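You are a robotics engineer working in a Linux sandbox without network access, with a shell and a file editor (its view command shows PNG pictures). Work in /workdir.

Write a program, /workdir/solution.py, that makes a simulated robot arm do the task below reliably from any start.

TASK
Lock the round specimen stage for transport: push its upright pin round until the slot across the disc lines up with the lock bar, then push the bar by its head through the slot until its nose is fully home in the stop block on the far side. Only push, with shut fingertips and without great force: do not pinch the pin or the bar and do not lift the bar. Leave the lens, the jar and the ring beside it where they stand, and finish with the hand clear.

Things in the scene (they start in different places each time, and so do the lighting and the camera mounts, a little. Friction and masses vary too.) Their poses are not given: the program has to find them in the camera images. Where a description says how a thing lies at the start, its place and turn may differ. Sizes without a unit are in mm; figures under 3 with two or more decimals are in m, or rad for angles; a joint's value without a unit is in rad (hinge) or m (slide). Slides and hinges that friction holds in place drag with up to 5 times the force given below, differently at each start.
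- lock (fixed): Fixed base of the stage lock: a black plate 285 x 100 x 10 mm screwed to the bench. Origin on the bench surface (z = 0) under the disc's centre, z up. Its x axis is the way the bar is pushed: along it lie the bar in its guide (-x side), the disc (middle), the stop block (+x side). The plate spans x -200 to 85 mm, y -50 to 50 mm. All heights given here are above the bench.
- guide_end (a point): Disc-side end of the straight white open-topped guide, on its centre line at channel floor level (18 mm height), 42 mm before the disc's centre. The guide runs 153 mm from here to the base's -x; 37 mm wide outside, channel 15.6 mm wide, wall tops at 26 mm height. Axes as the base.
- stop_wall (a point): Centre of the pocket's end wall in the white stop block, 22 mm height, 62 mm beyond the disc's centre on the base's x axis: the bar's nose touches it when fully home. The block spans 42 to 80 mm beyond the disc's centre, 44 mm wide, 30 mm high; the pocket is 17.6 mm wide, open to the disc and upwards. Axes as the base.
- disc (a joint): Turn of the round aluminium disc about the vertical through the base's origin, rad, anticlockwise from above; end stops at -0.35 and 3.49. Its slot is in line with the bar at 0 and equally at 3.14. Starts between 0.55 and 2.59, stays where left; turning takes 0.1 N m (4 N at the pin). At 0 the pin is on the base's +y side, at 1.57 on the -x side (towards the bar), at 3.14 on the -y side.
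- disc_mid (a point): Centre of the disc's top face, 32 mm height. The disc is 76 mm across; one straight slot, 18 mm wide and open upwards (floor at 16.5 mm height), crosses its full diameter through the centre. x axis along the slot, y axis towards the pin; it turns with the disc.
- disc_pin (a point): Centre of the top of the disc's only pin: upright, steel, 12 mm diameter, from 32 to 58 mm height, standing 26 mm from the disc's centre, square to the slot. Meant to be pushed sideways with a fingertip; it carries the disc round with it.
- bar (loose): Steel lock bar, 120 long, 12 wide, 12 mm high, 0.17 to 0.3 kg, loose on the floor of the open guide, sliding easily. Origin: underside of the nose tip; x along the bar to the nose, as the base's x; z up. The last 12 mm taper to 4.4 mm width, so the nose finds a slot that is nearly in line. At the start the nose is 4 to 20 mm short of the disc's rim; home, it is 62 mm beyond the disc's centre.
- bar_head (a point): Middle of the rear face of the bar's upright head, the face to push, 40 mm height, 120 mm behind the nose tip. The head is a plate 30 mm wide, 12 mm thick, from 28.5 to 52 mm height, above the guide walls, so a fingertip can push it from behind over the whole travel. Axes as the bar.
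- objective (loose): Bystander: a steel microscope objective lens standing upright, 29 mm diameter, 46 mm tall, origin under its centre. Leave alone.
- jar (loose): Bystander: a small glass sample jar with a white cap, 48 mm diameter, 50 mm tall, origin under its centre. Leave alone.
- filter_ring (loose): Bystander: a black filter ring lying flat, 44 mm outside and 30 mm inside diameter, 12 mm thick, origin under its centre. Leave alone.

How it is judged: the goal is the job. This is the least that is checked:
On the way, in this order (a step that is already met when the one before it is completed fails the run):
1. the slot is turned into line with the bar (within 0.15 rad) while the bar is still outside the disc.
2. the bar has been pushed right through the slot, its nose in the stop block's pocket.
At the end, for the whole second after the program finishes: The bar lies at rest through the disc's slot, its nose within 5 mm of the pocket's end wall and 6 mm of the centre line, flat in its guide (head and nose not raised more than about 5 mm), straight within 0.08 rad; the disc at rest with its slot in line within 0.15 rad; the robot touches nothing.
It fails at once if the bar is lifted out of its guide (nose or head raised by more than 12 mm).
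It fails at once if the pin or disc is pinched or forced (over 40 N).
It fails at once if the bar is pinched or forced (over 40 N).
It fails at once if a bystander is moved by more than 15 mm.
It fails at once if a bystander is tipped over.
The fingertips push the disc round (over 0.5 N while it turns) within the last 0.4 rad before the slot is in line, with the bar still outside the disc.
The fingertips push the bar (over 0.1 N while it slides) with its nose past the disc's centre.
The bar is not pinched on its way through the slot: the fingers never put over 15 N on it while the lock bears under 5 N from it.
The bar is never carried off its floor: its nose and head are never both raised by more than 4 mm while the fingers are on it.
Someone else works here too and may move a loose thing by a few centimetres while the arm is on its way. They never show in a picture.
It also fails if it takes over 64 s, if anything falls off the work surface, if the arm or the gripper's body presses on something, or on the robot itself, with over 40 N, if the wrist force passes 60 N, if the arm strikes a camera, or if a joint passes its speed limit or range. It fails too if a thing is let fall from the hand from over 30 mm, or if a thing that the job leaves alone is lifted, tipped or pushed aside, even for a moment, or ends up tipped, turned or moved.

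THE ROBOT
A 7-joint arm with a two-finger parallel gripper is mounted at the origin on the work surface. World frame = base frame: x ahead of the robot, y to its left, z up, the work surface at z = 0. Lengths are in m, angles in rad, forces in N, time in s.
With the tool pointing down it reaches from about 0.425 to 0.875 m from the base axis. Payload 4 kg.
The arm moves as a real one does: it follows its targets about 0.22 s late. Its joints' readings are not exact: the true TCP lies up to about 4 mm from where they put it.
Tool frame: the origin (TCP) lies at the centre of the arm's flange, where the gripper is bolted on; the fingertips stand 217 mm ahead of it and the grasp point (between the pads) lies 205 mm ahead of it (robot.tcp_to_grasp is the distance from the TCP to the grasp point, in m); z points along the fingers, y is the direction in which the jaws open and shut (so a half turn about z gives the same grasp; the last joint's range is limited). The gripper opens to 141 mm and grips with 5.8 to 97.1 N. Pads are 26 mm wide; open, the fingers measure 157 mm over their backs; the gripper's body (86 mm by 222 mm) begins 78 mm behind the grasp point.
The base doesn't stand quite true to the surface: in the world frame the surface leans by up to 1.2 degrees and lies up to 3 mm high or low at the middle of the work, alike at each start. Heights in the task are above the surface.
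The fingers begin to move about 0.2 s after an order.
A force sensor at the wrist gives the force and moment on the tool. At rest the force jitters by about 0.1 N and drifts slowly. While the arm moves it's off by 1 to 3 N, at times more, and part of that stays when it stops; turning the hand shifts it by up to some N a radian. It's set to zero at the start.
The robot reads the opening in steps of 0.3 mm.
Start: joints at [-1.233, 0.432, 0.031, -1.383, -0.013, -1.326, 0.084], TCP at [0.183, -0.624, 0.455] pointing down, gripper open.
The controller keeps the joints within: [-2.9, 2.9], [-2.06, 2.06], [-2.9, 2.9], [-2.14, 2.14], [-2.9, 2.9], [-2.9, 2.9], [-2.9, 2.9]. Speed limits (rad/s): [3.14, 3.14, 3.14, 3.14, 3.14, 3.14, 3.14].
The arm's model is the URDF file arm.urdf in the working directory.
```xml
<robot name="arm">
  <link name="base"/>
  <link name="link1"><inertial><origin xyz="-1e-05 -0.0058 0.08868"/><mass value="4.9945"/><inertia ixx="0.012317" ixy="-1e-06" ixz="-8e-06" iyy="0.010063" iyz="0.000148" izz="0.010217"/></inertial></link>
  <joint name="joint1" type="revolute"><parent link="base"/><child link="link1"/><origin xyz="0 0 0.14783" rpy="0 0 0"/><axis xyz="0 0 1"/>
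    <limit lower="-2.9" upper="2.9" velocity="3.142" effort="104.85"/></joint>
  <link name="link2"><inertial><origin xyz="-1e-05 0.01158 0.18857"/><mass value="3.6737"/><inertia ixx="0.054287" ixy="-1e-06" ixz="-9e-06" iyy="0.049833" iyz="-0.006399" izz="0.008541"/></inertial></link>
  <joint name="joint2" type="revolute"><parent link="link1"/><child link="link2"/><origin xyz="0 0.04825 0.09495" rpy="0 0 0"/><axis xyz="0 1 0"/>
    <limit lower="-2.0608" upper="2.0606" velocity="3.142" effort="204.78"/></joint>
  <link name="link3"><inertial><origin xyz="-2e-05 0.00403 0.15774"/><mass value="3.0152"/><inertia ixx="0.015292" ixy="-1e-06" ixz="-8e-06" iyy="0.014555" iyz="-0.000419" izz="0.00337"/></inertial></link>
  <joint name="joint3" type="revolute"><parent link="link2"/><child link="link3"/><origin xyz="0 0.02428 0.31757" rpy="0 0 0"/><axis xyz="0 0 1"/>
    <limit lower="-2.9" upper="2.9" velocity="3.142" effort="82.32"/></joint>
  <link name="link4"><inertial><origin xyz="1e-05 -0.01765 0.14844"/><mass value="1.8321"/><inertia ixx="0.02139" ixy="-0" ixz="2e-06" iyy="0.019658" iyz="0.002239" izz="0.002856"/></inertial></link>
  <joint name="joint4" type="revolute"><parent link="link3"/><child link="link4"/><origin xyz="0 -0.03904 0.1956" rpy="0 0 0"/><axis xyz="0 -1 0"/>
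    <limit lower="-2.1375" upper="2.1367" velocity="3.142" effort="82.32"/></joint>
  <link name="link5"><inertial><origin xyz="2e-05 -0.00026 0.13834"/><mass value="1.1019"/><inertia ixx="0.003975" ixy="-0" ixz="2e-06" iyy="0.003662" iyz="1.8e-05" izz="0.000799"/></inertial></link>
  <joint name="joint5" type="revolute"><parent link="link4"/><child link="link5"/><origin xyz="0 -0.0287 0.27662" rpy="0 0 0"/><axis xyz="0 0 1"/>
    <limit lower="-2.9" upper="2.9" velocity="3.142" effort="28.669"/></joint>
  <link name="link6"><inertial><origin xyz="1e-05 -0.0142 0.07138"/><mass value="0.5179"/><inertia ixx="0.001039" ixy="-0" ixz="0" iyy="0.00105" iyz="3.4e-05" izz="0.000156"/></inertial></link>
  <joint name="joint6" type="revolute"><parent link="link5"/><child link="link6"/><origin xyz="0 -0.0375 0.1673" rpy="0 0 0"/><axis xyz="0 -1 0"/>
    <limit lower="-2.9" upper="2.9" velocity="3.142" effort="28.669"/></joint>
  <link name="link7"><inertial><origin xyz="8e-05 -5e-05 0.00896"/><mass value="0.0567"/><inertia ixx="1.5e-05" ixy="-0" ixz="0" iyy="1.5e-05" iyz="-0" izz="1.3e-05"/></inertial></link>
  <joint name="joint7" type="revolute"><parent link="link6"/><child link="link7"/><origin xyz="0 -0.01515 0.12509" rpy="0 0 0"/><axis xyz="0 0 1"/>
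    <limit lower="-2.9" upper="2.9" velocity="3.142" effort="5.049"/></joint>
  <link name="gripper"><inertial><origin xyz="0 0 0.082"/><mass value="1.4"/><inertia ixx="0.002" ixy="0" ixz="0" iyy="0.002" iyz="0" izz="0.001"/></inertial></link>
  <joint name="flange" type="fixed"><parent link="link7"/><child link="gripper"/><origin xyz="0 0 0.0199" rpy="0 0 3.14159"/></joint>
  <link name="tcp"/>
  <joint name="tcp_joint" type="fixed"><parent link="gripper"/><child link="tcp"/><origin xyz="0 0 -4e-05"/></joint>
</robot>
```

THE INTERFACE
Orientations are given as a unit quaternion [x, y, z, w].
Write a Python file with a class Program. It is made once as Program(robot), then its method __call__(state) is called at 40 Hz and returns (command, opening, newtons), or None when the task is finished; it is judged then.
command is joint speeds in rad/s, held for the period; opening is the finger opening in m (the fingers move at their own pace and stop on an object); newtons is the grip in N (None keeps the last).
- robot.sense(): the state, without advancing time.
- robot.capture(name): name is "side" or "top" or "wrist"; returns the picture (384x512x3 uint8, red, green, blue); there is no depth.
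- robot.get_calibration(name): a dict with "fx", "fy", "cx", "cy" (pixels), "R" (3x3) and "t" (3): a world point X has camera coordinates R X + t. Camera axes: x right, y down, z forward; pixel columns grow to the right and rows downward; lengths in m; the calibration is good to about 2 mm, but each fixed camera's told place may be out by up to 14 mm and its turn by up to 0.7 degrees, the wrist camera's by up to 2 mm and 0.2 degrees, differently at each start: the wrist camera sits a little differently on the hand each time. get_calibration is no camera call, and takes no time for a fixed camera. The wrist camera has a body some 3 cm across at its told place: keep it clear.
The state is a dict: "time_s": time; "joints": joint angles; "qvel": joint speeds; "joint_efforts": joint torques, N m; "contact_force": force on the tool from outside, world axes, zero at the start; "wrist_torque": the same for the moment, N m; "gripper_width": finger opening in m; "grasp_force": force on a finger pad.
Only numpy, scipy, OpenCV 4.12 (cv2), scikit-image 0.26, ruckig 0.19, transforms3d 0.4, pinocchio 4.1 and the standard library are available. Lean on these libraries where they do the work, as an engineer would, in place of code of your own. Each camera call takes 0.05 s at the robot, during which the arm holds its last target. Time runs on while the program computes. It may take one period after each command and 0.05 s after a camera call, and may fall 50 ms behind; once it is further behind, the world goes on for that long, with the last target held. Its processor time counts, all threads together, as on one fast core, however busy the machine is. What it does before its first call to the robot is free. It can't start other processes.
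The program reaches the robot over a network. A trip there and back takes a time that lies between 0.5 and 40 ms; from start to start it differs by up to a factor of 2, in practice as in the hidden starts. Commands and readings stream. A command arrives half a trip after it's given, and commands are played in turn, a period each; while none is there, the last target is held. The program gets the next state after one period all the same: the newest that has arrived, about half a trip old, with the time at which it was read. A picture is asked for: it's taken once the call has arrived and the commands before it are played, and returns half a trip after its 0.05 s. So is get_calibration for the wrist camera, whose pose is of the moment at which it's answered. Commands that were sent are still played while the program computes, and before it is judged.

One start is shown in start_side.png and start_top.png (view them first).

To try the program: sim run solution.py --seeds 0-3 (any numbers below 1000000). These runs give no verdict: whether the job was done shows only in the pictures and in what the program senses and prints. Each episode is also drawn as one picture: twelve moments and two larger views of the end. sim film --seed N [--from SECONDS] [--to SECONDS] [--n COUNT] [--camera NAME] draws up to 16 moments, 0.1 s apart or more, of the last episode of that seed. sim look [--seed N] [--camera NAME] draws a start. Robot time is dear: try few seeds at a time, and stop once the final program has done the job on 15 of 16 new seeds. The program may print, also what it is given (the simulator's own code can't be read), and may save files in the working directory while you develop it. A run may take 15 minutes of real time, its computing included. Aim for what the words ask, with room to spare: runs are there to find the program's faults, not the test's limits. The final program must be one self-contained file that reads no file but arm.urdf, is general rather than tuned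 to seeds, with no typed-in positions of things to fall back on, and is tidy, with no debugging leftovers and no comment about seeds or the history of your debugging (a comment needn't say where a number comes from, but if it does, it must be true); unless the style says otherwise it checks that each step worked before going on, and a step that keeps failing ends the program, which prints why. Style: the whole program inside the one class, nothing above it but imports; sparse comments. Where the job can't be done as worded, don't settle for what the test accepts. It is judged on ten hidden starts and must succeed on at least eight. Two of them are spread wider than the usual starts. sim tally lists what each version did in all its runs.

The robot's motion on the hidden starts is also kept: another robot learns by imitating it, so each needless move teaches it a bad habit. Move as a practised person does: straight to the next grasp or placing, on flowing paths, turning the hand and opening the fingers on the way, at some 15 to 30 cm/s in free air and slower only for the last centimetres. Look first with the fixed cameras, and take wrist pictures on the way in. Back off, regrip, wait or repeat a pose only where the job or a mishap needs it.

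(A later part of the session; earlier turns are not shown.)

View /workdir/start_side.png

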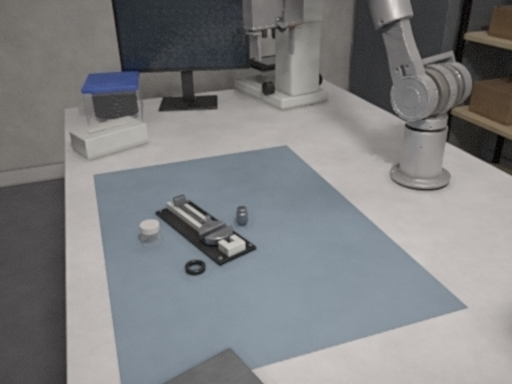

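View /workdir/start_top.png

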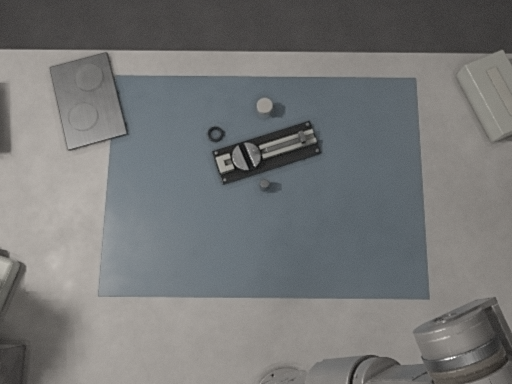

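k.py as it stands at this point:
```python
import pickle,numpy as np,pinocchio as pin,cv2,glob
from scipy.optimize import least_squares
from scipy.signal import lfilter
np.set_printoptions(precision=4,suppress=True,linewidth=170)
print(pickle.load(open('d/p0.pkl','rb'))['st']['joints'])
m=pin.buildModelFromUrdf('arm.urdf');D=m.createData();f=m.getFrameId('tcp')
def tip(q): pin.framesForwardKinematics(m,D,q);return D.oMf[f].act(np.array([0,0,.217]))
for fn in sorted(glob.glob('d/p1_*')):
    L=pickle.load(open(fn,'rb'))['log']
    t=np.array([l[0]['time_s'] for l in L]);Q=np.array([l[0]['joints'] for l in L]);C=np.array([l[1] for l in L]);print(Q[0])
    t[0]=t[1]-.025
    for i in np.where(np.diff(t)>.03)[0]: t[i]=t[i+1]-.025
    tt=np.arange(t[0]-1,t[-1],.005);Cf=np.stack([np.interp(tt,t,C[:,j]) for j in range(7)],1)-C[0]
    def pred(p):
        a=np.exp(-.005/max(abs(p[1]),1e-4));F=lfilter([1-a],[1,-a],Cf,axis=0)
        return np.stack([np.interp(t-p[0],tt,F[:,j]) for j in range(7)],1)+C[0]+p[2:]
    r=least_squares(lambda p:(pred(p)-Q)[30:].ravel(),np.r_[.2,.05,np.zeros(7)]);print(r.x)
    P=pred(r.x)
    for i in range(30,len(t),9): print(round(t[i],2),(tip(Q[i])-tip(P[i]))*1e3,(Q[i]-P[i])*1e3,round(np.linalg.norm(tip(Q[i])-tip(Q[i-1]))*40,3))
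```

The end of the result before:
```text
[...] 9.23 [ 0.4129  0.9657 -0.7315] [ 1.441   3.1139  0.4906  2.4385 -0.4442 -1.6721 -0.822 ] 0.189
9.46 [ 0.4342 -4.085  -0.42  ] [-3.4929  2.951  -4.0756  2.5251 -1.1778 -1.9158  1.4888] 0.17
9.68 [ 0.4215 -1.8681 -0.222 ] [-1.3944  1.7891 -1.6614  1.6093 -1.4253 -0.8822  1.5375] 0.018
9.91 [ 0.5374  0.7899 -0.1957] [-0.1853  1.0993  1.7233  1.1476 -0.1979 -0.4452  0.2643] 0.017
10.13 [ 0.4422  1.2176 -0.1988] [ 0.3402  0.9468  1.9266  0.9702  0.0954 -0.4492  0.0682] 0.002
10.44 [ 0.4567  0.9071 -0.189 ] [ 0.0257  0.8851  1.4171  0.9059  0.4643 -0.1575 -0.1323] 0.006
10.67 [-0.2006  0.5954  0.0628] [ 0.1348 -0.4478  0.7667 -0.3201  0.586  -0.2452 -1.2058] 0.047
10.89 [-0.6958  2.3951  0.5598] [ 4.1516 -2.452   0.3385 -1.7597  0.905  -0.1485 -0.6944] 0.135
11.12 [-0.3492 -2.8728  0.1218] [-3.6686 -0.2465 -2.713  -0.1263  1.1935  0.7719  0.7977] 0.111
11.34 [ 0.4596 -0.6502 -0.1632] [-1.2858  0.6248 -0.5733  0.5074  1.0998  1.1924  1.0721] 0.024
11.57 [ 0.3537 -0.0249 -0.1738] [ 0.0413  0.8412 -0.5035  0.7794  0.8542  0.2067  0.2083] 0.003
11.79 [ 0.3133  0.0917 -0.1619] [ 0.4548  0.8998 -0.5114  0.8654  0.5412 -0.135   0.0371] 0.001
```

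```bash
cd /workdir; cat > pl.py <<'E'
import cv2,numpy as np
def plot(rows,fn='m.png',W=1500,H=190):
    out=[]
    for name,t,ys in rows:
        im=np.full((H,W,3),255,np.uint8);lo=min(np.min(y) for y in ys);hi=max(np.max(y) for y in ys)+1e-9
        X=lambda v:(v-t[0])/(t[-1]-t[0])*(W-1);Y=lambda v:(hi-v)/(hi-lo)*(H-20)+10
        for s in np.arange(np.ceil(t[0]),t[-1]):
            cv2.line(im,(int(X(s)),0),(int(X(s)),H),(220,)*3);cv2.putText(im,str(int(s)),(int(X(s)),H-2),0,.4,(0,0,0))
        cv2.line(im,(0,int(Y(0))),(W,int(Y(0))),(180,)*3)
        for y,c in zip(ys,[(0,0,220),(0,150,0),(220,0,0),(0,0,0),(200,0,200),(0,160,200)]):
            cv2.polylines(im,[(np.c_[X(t),Y(y)]*16).astype(np.int32)],False,c,1,cv2.LINE_AA,4)
        cv2.putText(im,f'{name} [{lo:.3g},{hi:.3g}]',(5,14),0,.5,(0,0,0));im[-1]=0;out.append(im)
    cv2.imwrite(fn,np.vstack(out))
E
cat > k.py <<'E'
import pickle,numpy as np,pinocchio as pin,glob
from pl import plot
from scipy.signal import lfilter
m=pin.buildModelFromUrdf('arm.urdf');D=m.createData()
L=pickle.load(open(sorted(glob.glob('d/p1_*'))[0],'rb'))['log'][1:]
t=np.array([l[0]['time_s'] for l in L]);Q=np.array([l[0]['joints'] for l in L]);C=np.array([l[1] for l in L])
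E=np.array([l[0]['joint_efforts']-pin.computeGeneralizedGravity(m,D,l[0]['joints']) for l in L])
tt=np.arange(t[0]-1,t[-1],.005);Cf=np.stack([np.interp(tt,t,C[:,j]) for j in range(7)],1)-C[0]
a=np.exp(-.005/.105);F=lfilter([1-a],[1,-a],Cf,axis=0);P=np.stack([np.interp(t-.15,tt,F[:,j]) for j in range(7)],1)+C[0]
R=[]
for j in (0,1,3):
    R+=[(f'j{j+1} vel cmd, meas',t,[np.clip(np.gradient(C[:,j],t),-.15,.15),np.clip(np.gradient(Q[:,j],t),-.15,.15)]),('err mrad / effort',t,[(Q-P)[:,j]*1e3,E[:,j]])]
plot(R,H=230)
E
python k.py
```

View /workdir/m.png

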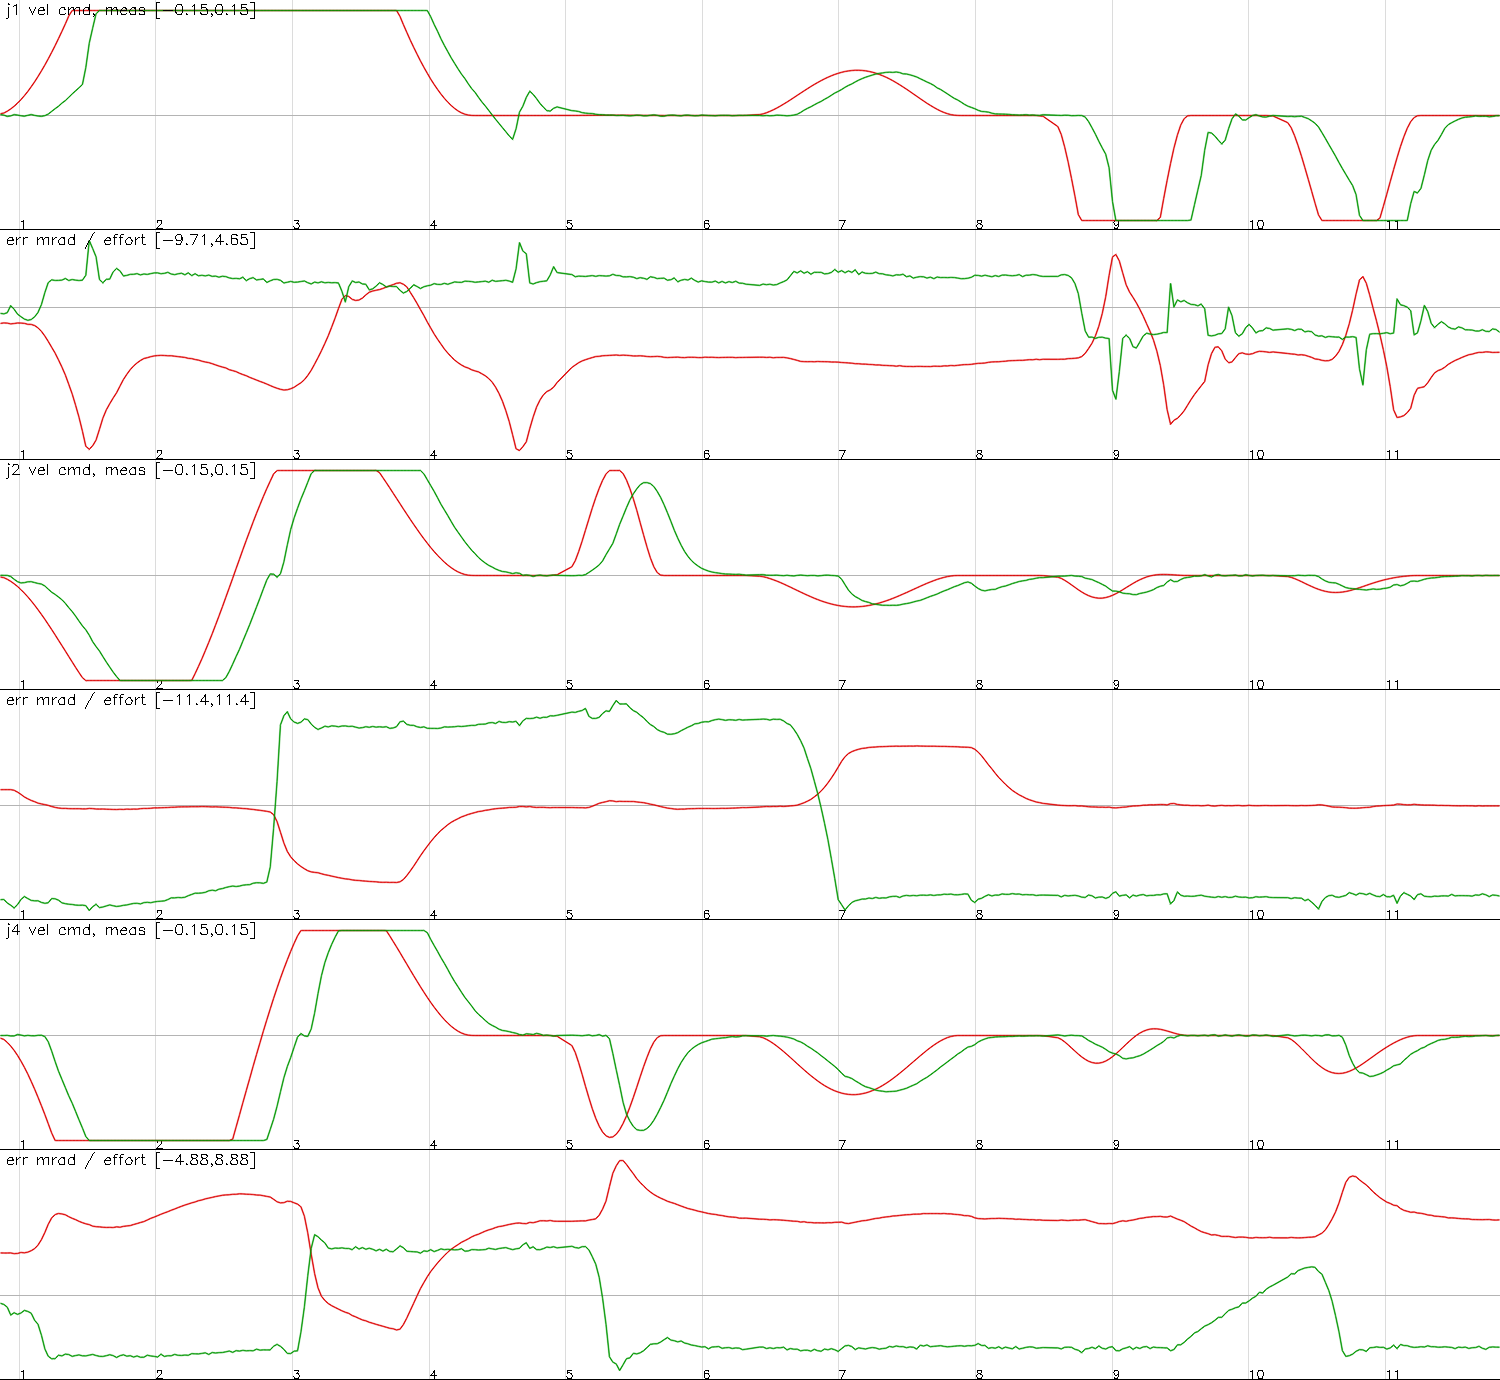

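```bash
cd /workdir; cat > solution.py <<'E'
from pathlib import Path
from types import SimpleNamespace

import cv2
import numpy as np
import pinocchio as pin
import ruckig


class Program:
    """Turns the disc by its pin, then slides the bar home, with the back of the shut fingers.

    A hand pose is (x, y, z, yaw) of the fingertips, pointing down. Motion is a sum of
    overlapping strokes, so that moves and corrections flow into one another.
    """

    DT = 0.025
    START = np.array([-1.233, 0.432, 0.031, -1.383, -0.013, -1.326, 0.084])
    JOINT_LIMITS = np.array([2.9, 2.06, 2.9, 2.14, 2.9, 2.9, 2.9]) - 0.03
    TIP = pin.SE3(np.eye(3), np.array([0.0, 0.0, 0.217]))
    FINGER_BACK = 0.009
    # What the shut hand hides in the wrist picture, in pixels.
    HAND_OUTLINE = np.array([[0, 294], [104, 294], [120, 272], [207, 272], [224, 210], [268, 210],
                             [285, 272], [370, 272], [386, 294], [512, 294], [512, 384], [0, 384]])

    # Lock frame; boxes are (x0, x1, half width, z0, z1).
    PLATE = (-0.200, 0.085, 0.050, 0.0, 0.010)
    GUIDE = (-0.195, -0.042, 0.0185, 0.010, 0.026)
    BLOCK = (0.042, 0.080, 0.022, 0.010, 0.030)
    DISC_RADIUS, DISC_TOP, SLOT_HALF = 0.038, 0.032, 0.009
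    PIN_ORBIT, PIN_RADIUS, PIN_TOP = 0.026, 0.006, 0.058
    HEAD_HOME = -0.058
    # The bar's boxes count x from the head's rear face.
    HEAD = (0.0, 0.012, 0.015, 0.0285, 0.052)
    SHAFT = (0.012, 0.108, 0.006, 0.018, 0.030)

    PIN_HEIGHT, BAR_HEIGHT, CLEAR_HEIGHT = 0.042, 0.038, 0.074
    GAP = 0.009
    SLOT_TOLERANCE, HOME_TOLERANCE = 0.07, 0.0025
    TRIES = 3

    def __init__(self, robot):
        self.robot = robot
        urdf = Path("arm.urdf")
        self.model = pin.buildModelFromUrdf(str(urdf))
        self.data = self.model.createData()
        self.tcp = self.model.getFrameId("tcp")
        self.strokes = []
        self.clock = 0.0
        self.finger_back = self.FINGER_BACK
        self.script = self.run()

    def __call__(self, state):
        self.state = state
        try:
            next(self.script)
        except StopIteration:
            return None
        self.clock += self.DT
        return self.joint_speeds(self.commanded()), 0.0, 40.0

    # ---- the job

    def run(self):
        # The controller's target starts at the nominal start, a little off the readings.
        joints = self.state["joints"]
        self.q = (self.START if np.abs(joints - self.START).max() < 0.02 else joints).copy()
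        self.goal = self.hand_pose(self.q)
        try:
            self.survey()
            yield from self.approach()
            yield from self.turn_disc()
            yield from self.slide_bar()
            self.report("locked")
        except RuntimeError as error:
            self.report(f"giving up: {error}")
            yield from self.settle()
            self.glide(np.r_[self.goal[:2], max(self.goal[2], 0.12), self.goal[3]], 0.15)
        yield from self.settle()

    def survey(self):
        """Find the lock from above, and choose how to hold the hand and which way to turn."""
        self.wrist = self.robot.get_calibration("wrist")
        camera = pin.SE3(self.wrist["R"], self.wrist["t"]).inverse()
        self.mount = self.tip_frame(self.state["joints"]).actInv(camera)
        for name in ("top", "top", "side"):
            calibration = self.robot.get_calibration(name)
            view = self.make_view(self.robot.capture(name), calibration,
                                  pin.SE3(calibration["R"], calibration["t"]))
            lock = pin.SE3(np.eye(3), np.array([0.62, 0.0, 0.0]))
            lock, _ = self.match(view, lock, 0.45, 0.006, np.arange(0, 2 * np.pi, np.pi / 24))
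            lock, score = self.match(view, lock, 0.02, 0.002, np.linspace(-0.1, 0.1, 11))
            if score > 0.5:
                break
        else:
            raise RuntimeError("the fixed cameras do not show the lock")
        self.lock = lock
        slot = self.scan_slot(view, lock)

        # Either finger's back will do: keep the wrist camera on the side away from the base.
        x, y, _ = lock.translation
        azimuth = np.arctan2(y, x)
        twist = self.wrap(self.yaw_of(lock) - np.pi / 2 - azimuth, np.pi)
        self.push_yaw = azimuth + twist
        if abs(twist + slot) > 2.5:
            slot -= np.sign(slot) * np.pi
        # The slot angle is counted from the chosen goal, where the pin is at y = side * orbit.
        self.slot, self.side = slot, np.sign(slot)
        self.report(f"lock at ({x:.3f}, {y:.3f}), slot {slot:+.2f} rad, match {score:.2f}")

    def approach(self):
        self.glide(self.at_pin(self.slot, self.GAP, 0.115), 0.28)
        yield from self.follow(0.45)
        self.lock, self.slot = yield from self.locate(search=0.05)

    def turn_disc(self):
        for _ in range(self.TRIES):
            if (yield from self.push_pin()):
                self.glide(self.at_bar(-0.170, self.GAP, self.CLEAR_HEIGHT), 0.22)
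                yield from self.follow(0.5)
                self.slot, self.head = yield from self.inspect(-0.225, -0.130)
                self.report(f"slot {self.slot:+.3f} rad, bar head at {self.head * 1e3:.1f} mm")
                if abs(self.slot) < self.SLOT_TOLERANCE:
                    return
        raise RuntimeError("the slot will not come into line")

    def push_pin(self):
        """One push of the pin towards alignment; ends with the hand lifting away."""
        way = np.sign(self.slot * self.side)
        self.glide(self.at_pin(self.slot, self.GAP, self.CLEAR_HEIGHT + 0.004, way), 0.15)
        yield from self.follow(0.25)
        self.lock, self.slot = yield from self.locate()
        start = self.slot
        if not (yield from self.descend(self.at_pin(start, self.GAP, self.PIN_HEIGHT, way))):
            return False

        zero = self.force()
        self.glide(self.at_pin(start, 0.0, self.PIN_HEIGHT, way), 0.04)
        yield from self.follow(0.3)
        # Aim short until a picture taken in contact has shown where the finger bears on the pin.
        short = np.sign(start) * min(0.12, abs(start))
        self.sweep(start, short, way)
        free = yield from self.follow(0.2, lambda: np.linalg.norm(self.force() - zero) > 32)
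        if free:
            yield from self.gauge_finger(way)
            self.glide(self.at_pin(0.0, 0.0, self.PIN_HEIGHT, way), 0.02)
            free = yield from self.settle(lambda: np.linalg.norm(self.force() - zero) > 32)
        if not free:
            self.report("the disc resists")
        self.slot = 0.0 if free else self.slot
        yield from self.lift_off(way, self.CLEAR_HEIGHT)
        if not free:
            self.lock, self.slot = yield from self.locate()
        return free

    def gauge_finger(self, way):
        self.lock, self.slot = yield from self.locate()
        pin_to_tip = self.seen_from[:3] - self.to_world(self.pin_centre(self.slot, self.PIN_HEIGHT))
        back = -way * pin_to_tip @ self.push_direction(self.seen_from[3]) - self.PIN_RADIUS
        self.report(f"slot {self.slot:+.3f} rad, finger bears at {back * 1e3:.1f} mm")
        if way > 0 and abs(back - self.FINGER_BACK) < 0.005:
            self.finger_back = back

    def slide_bar(self):
        for _ in range(self.TRIES):
            self.glide(self.at_bar(self.head, self.GAP, self.CLEAR_HEIGHT - 0.004), 0.15)
            yield from self.follow(0.3)
            if (yield from self.descend(self.at_bar(self.head, self.GAP, self.BAR_HEIGHT))):
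                yield from self.push_bar()
                yield from self.lift_off(1, 0.12)
                yield from self.follow(0.0)
            self.slot, self.head = yield from self.inspect(self.head - 0.03, self.HEAD_HOME + 0.006)
            missing = self.HEAD_HOME - self.head
            self.report(f"slot {self.slot:+.3f} rad, bar {missing * 1e3:.1f} mm from home")
            if missing < self.HOME_TOLERANCE:
                return
        raise RuntimeError("the bar will not go home")

    def push_bar(self):
        along = self.lock.rotation[:, 0]
        zero = self.force()
        self.glide(self.at_bar(self.HEAD_HOME, 0.005, self.BAR_HEIGHT), 0.08)
        if not (yield from self.follow(0.3, lambda: (zero - self.force()) @ along > 22)):
            self.report("the bar resists")
            return
        self.glide(self.at_bar(self.HEAD_HOME, -0.002, self.BAR_HEIGHT), 0.012)
        yield from self.follow(0.3, lambda: (zero - self.force()) @ along > 22)
        sliding = self.force()
        yield from self.settle(lambda: (sliding - self.force()) @ along > 5)

    def descend(self, pose):
        zero = self.force()
        self.glide(pose, 0.08)
        if (yield from self.follow(0.1, lambda: self.force()[2] - zero[2] > 10)):
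            return True
        self.report("touched something on the way down")
        self.glide(self.goal + [0.0, 0.0, 0.03, 0.0], 0.1)
        yield from self.settle()
        return False

    def lift_off(self, way, height):
        """Ease off backwards before rising, so that the finger drags nothing upwards."""
        self.glide(self.goal - np.r_[0.008 * way * self.push_direction(self.goal[3]), 0.0], 0.06)
        yield from self.follow(0.2)
        self.glide(np.r_[self.goal[:2], self.lock.translation[2] + height, self.goal[3]], 0.2)
        yield from self.follow(0.35)

    def report(self, text):
        print(f"{self.state['time_s']:5.1f} s  {text}")

    # ---- hand poses at the lock

    def to_world(self, point):
        return self.lock.act(np.asarray(point, float))

    def pin_centre(self, slot, height):
        return self.about_z(slot) @ [0.0, self.side * self.PIN_ORBIT, height]

    def at_pin(self, slot, gap, height, way=1):
        back = self.finger_back if way > 0 else 2 * self.FINGER_BACK - self.finger_back
        behind = self.about_z(slot)[:, 0] * way * (self.PIN_RADIUS + back + gap)
        return np.r_[self.to_world(self.pin_centre(slot, height) - behind), self.hand_yaw() + slot]

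    def at_bar(self, head, gap, height):
        return np.r_[self.to_world([head - self.finger_back - gap, 0.0, height]), self.hand_yaw()]

    def hand_yaw(self):
        return self.push_yaw + self.wrap(self.yaw_of(self.lock) - np.pi / 2 - self.push_yaw, np.pi)

    def push_direction(self, yaw):
        return self.lock.rotation @ self.about_z(yaw - self.hand_yaw())[:, 0]

    # ---- motion

    def add_stroke(self, path, length, speed):
        """Start a jerk-limited stroke; path(0..1) is a displacement of the hand pose."""
        self.goal = self.goal + path(1.0) - path(0.0)
        if length < 1e-5:
            return
        request, profile = ruckig.InputParameter(1), ruckig.Trajectory(1)
        request.target_position = [length]
        request.max_velocity, request.max_acceleration, request.max_jerk = [speed], [0.6], [2.5]
        ruckig.Ruckig(1).calculate(request, profile)
        self.strokes.append(SimpleNamespace(path=path, length=length, profile=profile,
                                            start=self.clock, end=self.clock + profile.duration))

    def glide(self, pose, speed):
        step = pose - self.goal
        length = max(np.linalg.norm(step[:3]), abs(step[3]) * speed / 1.3)
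        self.add_stroke(lambda s: s * step, length, speed)

    def sweep(self, start, end, way):
        """Carry the hand round with the disc, so that it keeps pushing square on the pin."""
        fractions = np.linspace(0, 1, 100)
        poses = np.array([self.at_pin(start + s * (end - start), 0.0, self.PIN_HEIGHT, way)
                          for s in fractions])
        self.add_stroke(lambda s: np.array([np.interp(s, fractions, p) for p in poses.T]),
                        abs(end - start) * 0.1, 0.1)

    def commanded(self):
        self.strokes = [stroke for stroke in self.strokes if stroke.end > self.clock]
        pose = self.goal.copy()
        for stroke in self.strokes:
            done = stroke.profile.at_time(self.clock - stroke.start)[0][0] / stroke.length
            pose += stroke.path(done) - stroke.path(1.0)
        return pose

    def follow(self, lead, blocked=None):
        """Run until the strokes have `lead` seconds left. Halts and gives False if blocked."""
        until = max((stroke.end for stroke in self.strokes), default=self.clock) - lead
        while self.clock < until:
            if blocked and blocked():
                self.strokes = []
                self.goal = self.measured()
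                return False
            yield
        return True

    def settle(self, blocked=None):
        """Run the strokes out and let the lagging arm catch up."""
        if not (yield from self.follow(0.0, blocked)):
            return False
        for _ in range(24):
            if np.linalg.norm(self.measured()[:3] - self.goal[:3]) < 0.0008:
                break
            if blocked and blocked():
                self.goal = self.measured()
                return False
            yield
        return True

    def joint_speeds(self, pose):
        target = pin.SE3(self.about_z(pose[3]) @ np.diag([1.0, -1.0, -1.0]), pose[:3])
        target = target * self.TIP.inverse()
        q = self.q.copy()
        moving = [0, 1, 3, 4, 5, 6]
        for _ in range(2):
            flange = self.tip_frame(q) * self.TIP.inverse()
            error = np.r_[target.translation - flange.translation,
                          pin.log3(target.rotation @ flange.rotation.T)]
            jacobian = pin.computeFrameJacobian(self.model, self.data, q, self.tcp,
                                                pin.LOCAL_WORLD_ALIGNED)[:, moving]
            q[moving] += np.linalg.solve(jacobian.T @ jacobian + 1e-5 * np.eye(6), jacobian.T @ error)
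        speeds = (np.clip(q, -self.JOINT_LIMITS, self.JOINT_LIMITS) - self.q) / self.DT
        speeds /= max(1.0, np.abs(speeds).max() / 2.2)
        self.q += speeds * self.DT
        return speeds

    def tip_frame(self, joints):
        pin.framesForwardKinematics(self.model, self.data, joints)
        return self.data.oMf[self.tcp] * self.TIP

    def hand_pose(self, joints):
        frame = self.tip_frame(joints)
        rough = joints[0] - joints[6]
        return np.r_[frame.translation, rough + self.wrap(self.yaw_of(frame) - rough, 2 * np.pi)]

    def measured(self):
        return self.hand_pose(self.state["joints"])

    def force(self):
        return self.state["contact_force"]

    # ---- vision

    def locate(self, search=0.0):
        """Lock pose and slot angle from a wrist picture."""
        for _ in range(self.TRIES):
            view = self.wrist_view()
            lock = self.lock
            if search:
                lock, _ = self.match(view, lock, search, 0.002, [-0.03, 0.0, 0.03])
            lock, slot, support = self.fit(view, lock)
            if support > 0.6:
                self.view = view, lock
                return lock, slot
            self.report(f"the lock is unclear in the wrist picture (support {support:.2f})")
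            search = 0.05
            yield
            yield from self.settle()
        raise RuntimeError("the wrist camera does not show the lock")

    def inspect(self, rearmost, foremost):
        """Slot angle and the x of the bar's head, both relative to the lock as it is pictured."""
        lock, slot = yield from self.locate(search=0.012)
        return slot, self.scan_bar(*self.view, rearmost, foremost)

    def wrist_view(self):
        before = self.state
        image = self.robot.capture("wrist")
        after = self.state = self.robot.sense()
        share = np.clip(1 - 0.05 / max(after["time_s"] - before["time_s"], 0.05), 0, 1)
        joints = before["joints"] + share * (after["joints"] - before["joints"])
        self.seen_from = self.hand_pose(joints)
        view = self.make_view(image, self.wrist, (self.tip_frame(joints) * self.mount).inverse())
        cv2.fillPoly(view.hidden, [self.HAND_OUTLINE], 255)
        return view

    @staticmethod
    def make_view(image, calibration, from_world):
        grey = cv2.GaussianBlur(cv2.cvtColor(image, cv2.COLOR_RGB2GRAY).astype(np.float32), (0, 0), 0.7)
        return SimpleNamespace(grey=grey, hidden=np.zeros(grey.shape, np.uint8), from_world=from_world,
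                               focal=np.array([calibration["fx"], calibration["fy"]]),
                               centre=np.array([calibration["cx"], calibration["cy"]]))

    @staticmethod
    def project(view, lock, points):
        pose = view.from_world * lock
        local = points @ pose.rotation.T + pose.translation
        return local[..., :2] / np.maximum(local[..., 2:], 1e-3) * view.focal + view.centre

    @staticmethod
    def sample(image, pixels):
        """Interpolated values; 255 outside the picture."""
        grid = pixels.astype(np.float32).reshape(len(pixels), -1, 2)
        return cv2.remap(image, grid, None, cv2.INTER_LINEAR, borderValue=255).reshape(pixels.shape[:-1])

    def match(self, view, lock, reach, cell, turns):
        """Correlate a plan of the lock with the rectified picture, over shifts and turns."""
        def grid(margin):
            return np.meshgrid(np.arange(-0.208 - margin, 0.093 + margin, cell),
                               np.arange(-0.058 - margin, 0.058 + margin, cell))

        x, y = grid(0.0)
        plan = np.zeros(x.shape, np.float32)
        for (x0, x1, half, _, _), shade in ((self.PLATE, -1.0), (self.GUIDE, 0.5), (self.BLOCK, 0.8)):
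            plan[(x > x0) & (x < x1) & (np.abs(y) < half)] = shade
        plan[np.hypot(x, y) < self.DISC_RADIUS] = 0.2
        reach = np.ceil(reach / cell) * cell
        x, y = grid(reach)
        plane = np.dstack([x, y, np.full(x.shape, 0.02)]).astype(np.float32)
        bench = np.median(view.grey[view.hidden == 0][::16])
        best = -np.inf, lock
        for turn in turns:
            turned = lock * pin.SE3(self.about_z(turn), np.zeros(3))
            pixels = self.project(view, turned, plane)
            flat = np.clip(self.sample(view.grey, pixels) / bench - 1, -0.6, 0.6).astype(np.float32)
            flat[self.sample(view.hidden, pixels) > 0] = 0
            _, score, _, at = cv2.minMaxLoc(cv2.matchTemplate(flat, plan, cv2.TM_CCOEFF_NORMED))
            if score > best[0]:
                best = score, turned * pin.SE3(np.eye(3), np.r_[np.array(at) * cell - reach, 0.0])
        return best[1], best[0]

    def scan_slot(self, view, lock):
        """Angle, modulo pi, at which a dark band crosses the disc."""
        angles = np.arange(-np.pi / 2, np.pi / 2, 0.015)
        along = np.linspace(-0.032, 0.032, 25)
        turns = np.array([self.about_z(angle).T for angle in angles])
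        shades, hidden = [], False
        for offset in (-0.003, 0.003):
            points = np.array([[x, side * (self.SLOT_HALF + offset), self.DISC_TOP]
                               for side in (-1, 1) for x in along])
            pixels = self.project(view, lock, points @ turns)
            shades.append(np.log(self.sample(view.grey, pixels) + 10))
            hidden = hidden | (self.sample(view.hidden, pixels) > 0)
        contrast = np.where(hidden, 0, np.clip(shades[1] - shades[0], -1, 1))
        return angles[np.argmax(contrast.sum(1) / ((~hidden).sum(1) + 5))]

    def fit(self, view, lock):
        """Fit the lock's pose and the slot angle to the edges in a wrist picture."""
        slot = self.slot + self.wrap(self.scan_slot(view, lock) - self.slot, np.pi)
        height = self.lock.translation[2]
        for window in (8, 5, 3, 3):
            points, outward, on_disc = self.visible_edges(view, lock, slot)
            if len(points) < 40:
                return lock, slot, 0.0
            pixels = self.project(view, lock, points)
            normals = self.image_normals(view, lock, points, outward)
            shifts, strength = self.find_edges(view, pixels, normals, window)

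            # Unknowns: shift and turn of the lock in its own frame, and the disc's turn.
            spins = [np.cross(axis, points) for axis in np.eye(3)]
            motions = [*np.eye(3), *spins, spins[2] * on_disc[:, None]]
            jacobian = np.column_stack([
                np.sum((self.project(view, lock, points + 1e-5 * motion) - pixels) * normals, 1) / 1e-5
                for motion in motions])
            # The bench is nearly level and nearly at the expected height.
            prior = np.array([0, 0, 1 / 0.0015, 1 / 0.004, 1 / 0.004, 0, 1]) ** 2
            up = lock.rotation[2]
            pull = np.array([0, 0, height - lock.translation[2], -up[1], up[0], 0, 0])
            step = np.zeros(7)
            for _ in range(5):
                misfit = shifts - jacobian @ step
                weights = np.clip(strength / 12, 0, 1) / (1 + (misfit / (window / 5)) ** 2)
                weighted = jacobian.T * weights
                step = np.linalg.solve(weighted @ jacobian + np.diag(prior + 1e-3),
                                       weighted @ shifts + prior * pull)
            lock = lock * pin.exp6(step[:6])
            slot += step[6]
        good = (np.abs(misfit) < 1.2) & (strength > 3)
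        return lock, slot, min(good.mean(), good[on_disc].sum() / max(on_disc.sum(), 15) + 0.1)

    def visible_edges(self, view, lock, slot):
        """Points on the lock's outlines, each with the level direction from bright to dark."""
        eye = (view.from_world * lock).inverse().translation
        turn = self.about_z(slot)
        arc = np.linspace(0, 2 * np.pi, 90, endpoint=False)
        ring = np.column_stack([np.cos(arc), np.sin(arc), np.zeros(len(arc))])
        top = np.array([0.0, 0.0, self.DISC_TOP])

        rim = ring[np.abs(ring[:, 1]) * self.DISC_RADIUS > self.SLOT_HALF + 0.002]
        disc = [(rim * self.DISC_RADIUS + top, rim)]
        for side in (-1, 1):
            line = np.linspace([-0.034, side * self.SLOT_HALF, 0], [0.034, side * self.SLOT_HALF, 0], 35)
            disc.append((line + top, np.tile([0.0, -side, 0.0], (len(line), 1))))
        disc = [np.vstack(part) @ turn.T for part in zip(*disc)]
        plate = self.outline(self.PLATE, eye, 0.006)

        # From the top down: each part may hide the ones that follow.
        post = ring * self.PIN_RADIUS + self.pin_centre(slot, 0.0)
        layers = [
            (None, np.vstack([post + top, post + [0, 0, self.PIN_TOP]])),
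            (disc, np.vstack([ring * self.DISC_RADIUS + top, ring * self.DISC_RADIUS + top / 3])),
            (self.outline(self.BLOCK, eye, 0.002, open_half=0.011), self.corners(self.BLOCK)),
            (self.outline(self.GUIDE, eye, 0.003, open_half=0.010), self.corners(self.GUIDE)),
            ((plate[0], -plate[1]), self.corners(self.PLATE))]
        hidden = view.hidden.copy()
        cv2.rectangle(hidden, (0, 0), hidden.shape[::-1], 255, 16)
        found = []
        for edges, solid in layers:
            if edges is not None:
                seen = self.sample(hidden, self.project(view, lock, edges[0])) == 0
                found.append((edges[0][seen], edges[1][seen], np.full(seen.sum(), edges is disc)))
            hull = cv2.convexHull(self.project(view, lock, solid).round().astype(np.int32))
            cv2.fillConvexPoly(hidden, hull, 255)
            cv2.polylines(hidden, [hull], True, 255, 5)
        return [np.concatenate(part) for part in zip(*found)]

    @staticmethod
    def outline(box, eye, spacing, open_half=0.0):
        """Silhouette of a box: the foot of each side that faces the eye, else its top edge."""
        x0, x1, half, z0, z1 = box
        points, outward = [], []
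        for a, b, normal in (((x0, -half), (x1, -half), (0, -1)), ((x0, half), (x1, half), (0, 1)),
                             ((x0, -half), (x0, half), (-1, 0)), ((x1, -half), (x1, half), (1, 0))):
            z = z0 if (eye[:2] - a) @ normal > 0 else z1
            line = np.linspace([*a, z], [*b, z], int(np.hypot(*np.subtract(b, a)) / spacing))[1:-1]
            line = line[np.abs(line[:, 1]) >= open_half]
            points.append(line)
            outward.append(np.tile([*normal, 0.0], (len(line), 1)))
        return np.vstack(points), np.vstack(outward)

    @staticmethod
    def corners(box):
        x0, x1, half, z0, z1 = box
        return np.array([[x, y, z] for x in (x0, x1) for y in (-half, half) for z in (z0, z1)])

    def image_normals(self, view, lock, points, outward):
        pixels = self.project(view, lock, points)
        tangents = self.project(view, lock, points + 1e-4 * np.cross([0, 0, 1], outward)) - pixels
        normals = tangents[..., ::-1] * [-1, 1]
        return normals / np.linalg.norm(normals, axis=-1, keepdims=True)

    def find_edges(self, view, pixels, normals, window):
        """Shift along each normal to the clearest bright-to-dark step, and its steepness."""
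        offsets = np.arange(-window - 1, window + 1.1, 0.5)
        shades = self.sample(view.grey, pixels[:, None] + offsets[:, None] * normals[:, None])
        drops = shades[:, :-2] - shades[:, 2:]
        middle = drops[:, 1:-1]
        peaks = (middle >= drops[:, :-2]) & (middle > drops[:, 2:])
        merit = peaks * middle / (shades[:, 2:-2] + 20) * np.exp(-0.5 * (offsets[2:-2] / window) ** 2)
        rows, best = np.arange(len(pixels)), merit.argmax(1)
        left, peak, right = (drops[rows, best + k] for k in range(3))
        fraction = np.clip(0.5 * (right - left) / np.maximum(2 * peak - left - right, 1e-6), -0.5, 0.5)
        return offsets[best + 2] + 0.5 * fraction, np.where(merit[rows, best] > 0, peak, 0.0)

    def scan_bar(self, view, lock, rearmost, foremost):
        """Slide the edges of the bar's head and nose along the guide to where they fit best."""
        eye = (view.from_world * lock).inverse().translation
        x0, x1, half, z0, z1 = self.HEAD
        _, shoulder, shaft_half, _, shaft_top = self.SHAFT
        lines = [([x, -half, z1], [x, half, z1], 20, 0) for x in (x0, x1)]
        lines += [([x0, y, z1], [x1, y, z1], 8, 0) for y in (-half, half)]
        lines += [([x, s * shaft_half * 1.3, z0], [x, s * half, z0], 5, facing)
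                  for x, facing in ((x0, -1), (x1, 1)) for s in (-1, 1)]
        lines += [([shoulder, -shaft_half, shaft_top], [shoulder, shaft_half, shaft_top], 8, 0)]
        lines += [([shoulder, s * shaft_half, shaft_top], [0.120, s * 0.0022, shaft_top], 8, 0)
                  for s in (-1, 1)]
        points = np.vstack([np.linspace(a, b, n + 2)[1:-1] for a, b, n, _ in lines])
        across = np.vstack([np.tile(np.cross(np.subtract(b, a), [0, 0, 1]), (n, 1)) for a, b, n, _ in lines])
        facing = np.concatenate([np.full(n, side) for _, _, n, side in lines])

        heads = np.arange(rearmost, foremost, 0.0004)
        scores = []
        for sideways in (-0.0012, 0.0, 0.0012):
            moved = points + heads[:, None, None] * [1, 0, 0] + [0, sideways, 0]
            pixels = self.project(view, lock, moved)
            normals = self.image_normals(view, lock, moved, across)
            a, b = (self.sample(view.grey, pixels + k * normals) for k in (-0.8, 0.8))
            seen = (self.sample(view.hidden, pixels) == 0) & (facing * (eye[0] - moved[..., 0]) >= 0)
            scores.append(np.sum(seen * np.sqrt(np.minimum(np.abs(a - b) / (a + b + 20), 0.15)), 1))
        self.bar_scores = heads, np.max(scores, 0)
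        return heads[np.max(scores, 0).argmax()]

    # ---- angles

    @staticmethod
    def about_z(angle):
        return pin.rpy.rpyToMatrix(0.0, 0.0, float(angle))

    @staticmethod
    def yaw_of(frame):
        return np.arctan2(frame.rotation[1, 0], frame.rotation[0, 0])

    @staticmethod
    def wrap(angle, period):
        return (angle + period / 2) % period - period / 2
E
cat > vis.py <<'E'
import cv2,numpy as np,pinocchio as pin
def overlay(P,view,img,lock,slot,head=None,k=2):
    o=cv2.resize(img[...,::-1],None,fx=k,fy=k,interpolation=cv2.INTER_CUBIC)
    pts,out,d=P.visible_edges(view,lock,slot);px=P.project(view,lock,pts);n=P.image_normals(view,lock,pts,out)
    sh,st=P.find_edges(view,px,n,3)
    for p,s,t in zip(px,sh,st): cv2.circle(o,tuple((((p+.5)*k-.5)*16).astype(int).tolist()),16,(0,255,0) if abs(s)<1.2 and t>3 else (0,0,255),-1,cv2.LINE_AA,4)
    if head is not None:
        for p in P.project(view,lock,np.vstack([P.corners(P.HEAD),[[.12,0,.03],[.108,.006,.03],[.108,-.006,.03]]])+[head,0,0]): cv2.circle(o,tuple(((p+.5)*k-.5).astype(int).tolist()),2,(0,255,255),-1)
    return o[:300*k]
E
cat > t1.py <<'E'
import pickle,glob,time,numpy as np,cv2,pinocchio as pin
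from solution import Program
from vis import overlay
np.set_printoptions(precision=4,suppress=True,linewidth=170)
O=[]
for fn in sorted(glob.glob('d/p1_*')):
    d=pickle.load(open(fn,'rb'))
    class R:
        def get_calibration(s,n): return d['top'][1] if n=='top' else d['pics'][0][2]
        def capture(s,n): return d['top'][0]
    P=Program(R());P.state=d['pics'][0][3];t=time.process_time();P.survey();print(time.process_time()-t,P.lock.translation,P.yaw_of(P.lock))
    for n,im,c,st in d['pics']:
        v=P.make_view(im,c,pin.SE3(c['R'],c['t']));cv2.fillPoly(v.hidden,[P.HAND_OUTLINE],255)
        t=time.process_time();l,sc=P.match(v,P.lock,.05,.002,[-.03,0,.03]);t1=time.process_time()
        l2,s,sup=P.fit(v,l);t2=time.process_time();h=P.scan_bar(v,l2,-.225,-.13)
        print(n,round(sc,2),l.translation,l2.translation,pin.rpy.matrixToRpy(l2.rotation),np.array([s,sup,h]),np.diff([t,t1,t2,time.process_time()]))
        if n in('hi','end','mid'):O.append(overlay(P,v,im,l2,s,h))
cv2.imwrite('m.png',np.hstack([np.vstack(O[:3]),np.vstack(O[3:])]))
E
python t1.py
```

View /workdir/m.png

```text
  4.9 s  lock at (0.609, 0.005), slot +1.07 rad, match 0.69
0.299735058 [0.6089 0.0046 0.    ] 1.1580972450961724
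hi 0.47 [ 0.5959 -0.001   0.    ] [ 0.5974 -0.0028  0.0003] [-0.0071 -0.0008  1.163 ] [ 1.1065  0.8333 -0.145 ] [0.0253 0.0168 0.0198]
lo 0.39 [ 0.5978 -0.0017  0.    ] [ 0.597  -0.0032  0.0003] [-0.0066 -0.0007  1.1608] [ 1.1076  0.8584 -0.1302] [0.0266 0.0155 0.0198]
end 0.54 [0.5955 0.0039 0.    ] [ 0.596  -0.0005  0.0001] [-0.0083 -0.0009  1.1609] [ 1.1094  0.875  -0.1686] [0.0258 0.0161 0.0194]
mid 0.43 [0.5937 0.0043 0.    ] [ 0.5956 -0.0007  0.0001] [-0.0047  0.0033  1.1617] [ 1.1157  0.8506 -0.1682] [0.0256 0.0151 0.0194]
head 0.49 [0.5955 0.0039 0.    ] [ 0.5961 -0.0004  0.0015] [-0.0013  0.0013  1.1599] [ 1.0866  0.8333 -0.157 ] [0.0253 0.0146 0.0198]
Traceback (most recent call last):
  File "/workdir/t1.py", line 11, in <module>
    P=Program(R());P.state=d['pics'][0][3];t=time.process_time();P.survey();print(time.process_time()-t,P.lock.translation,P.yaw_of(P.lock))
                                                                 ~~~~~~~~^^
  File "/workdir/solution.py", line 96, in survey
    raise RuntimeError("the fixed cameras do not show the lock")
RuntimeError: the fixed cameras do not show the lock
```

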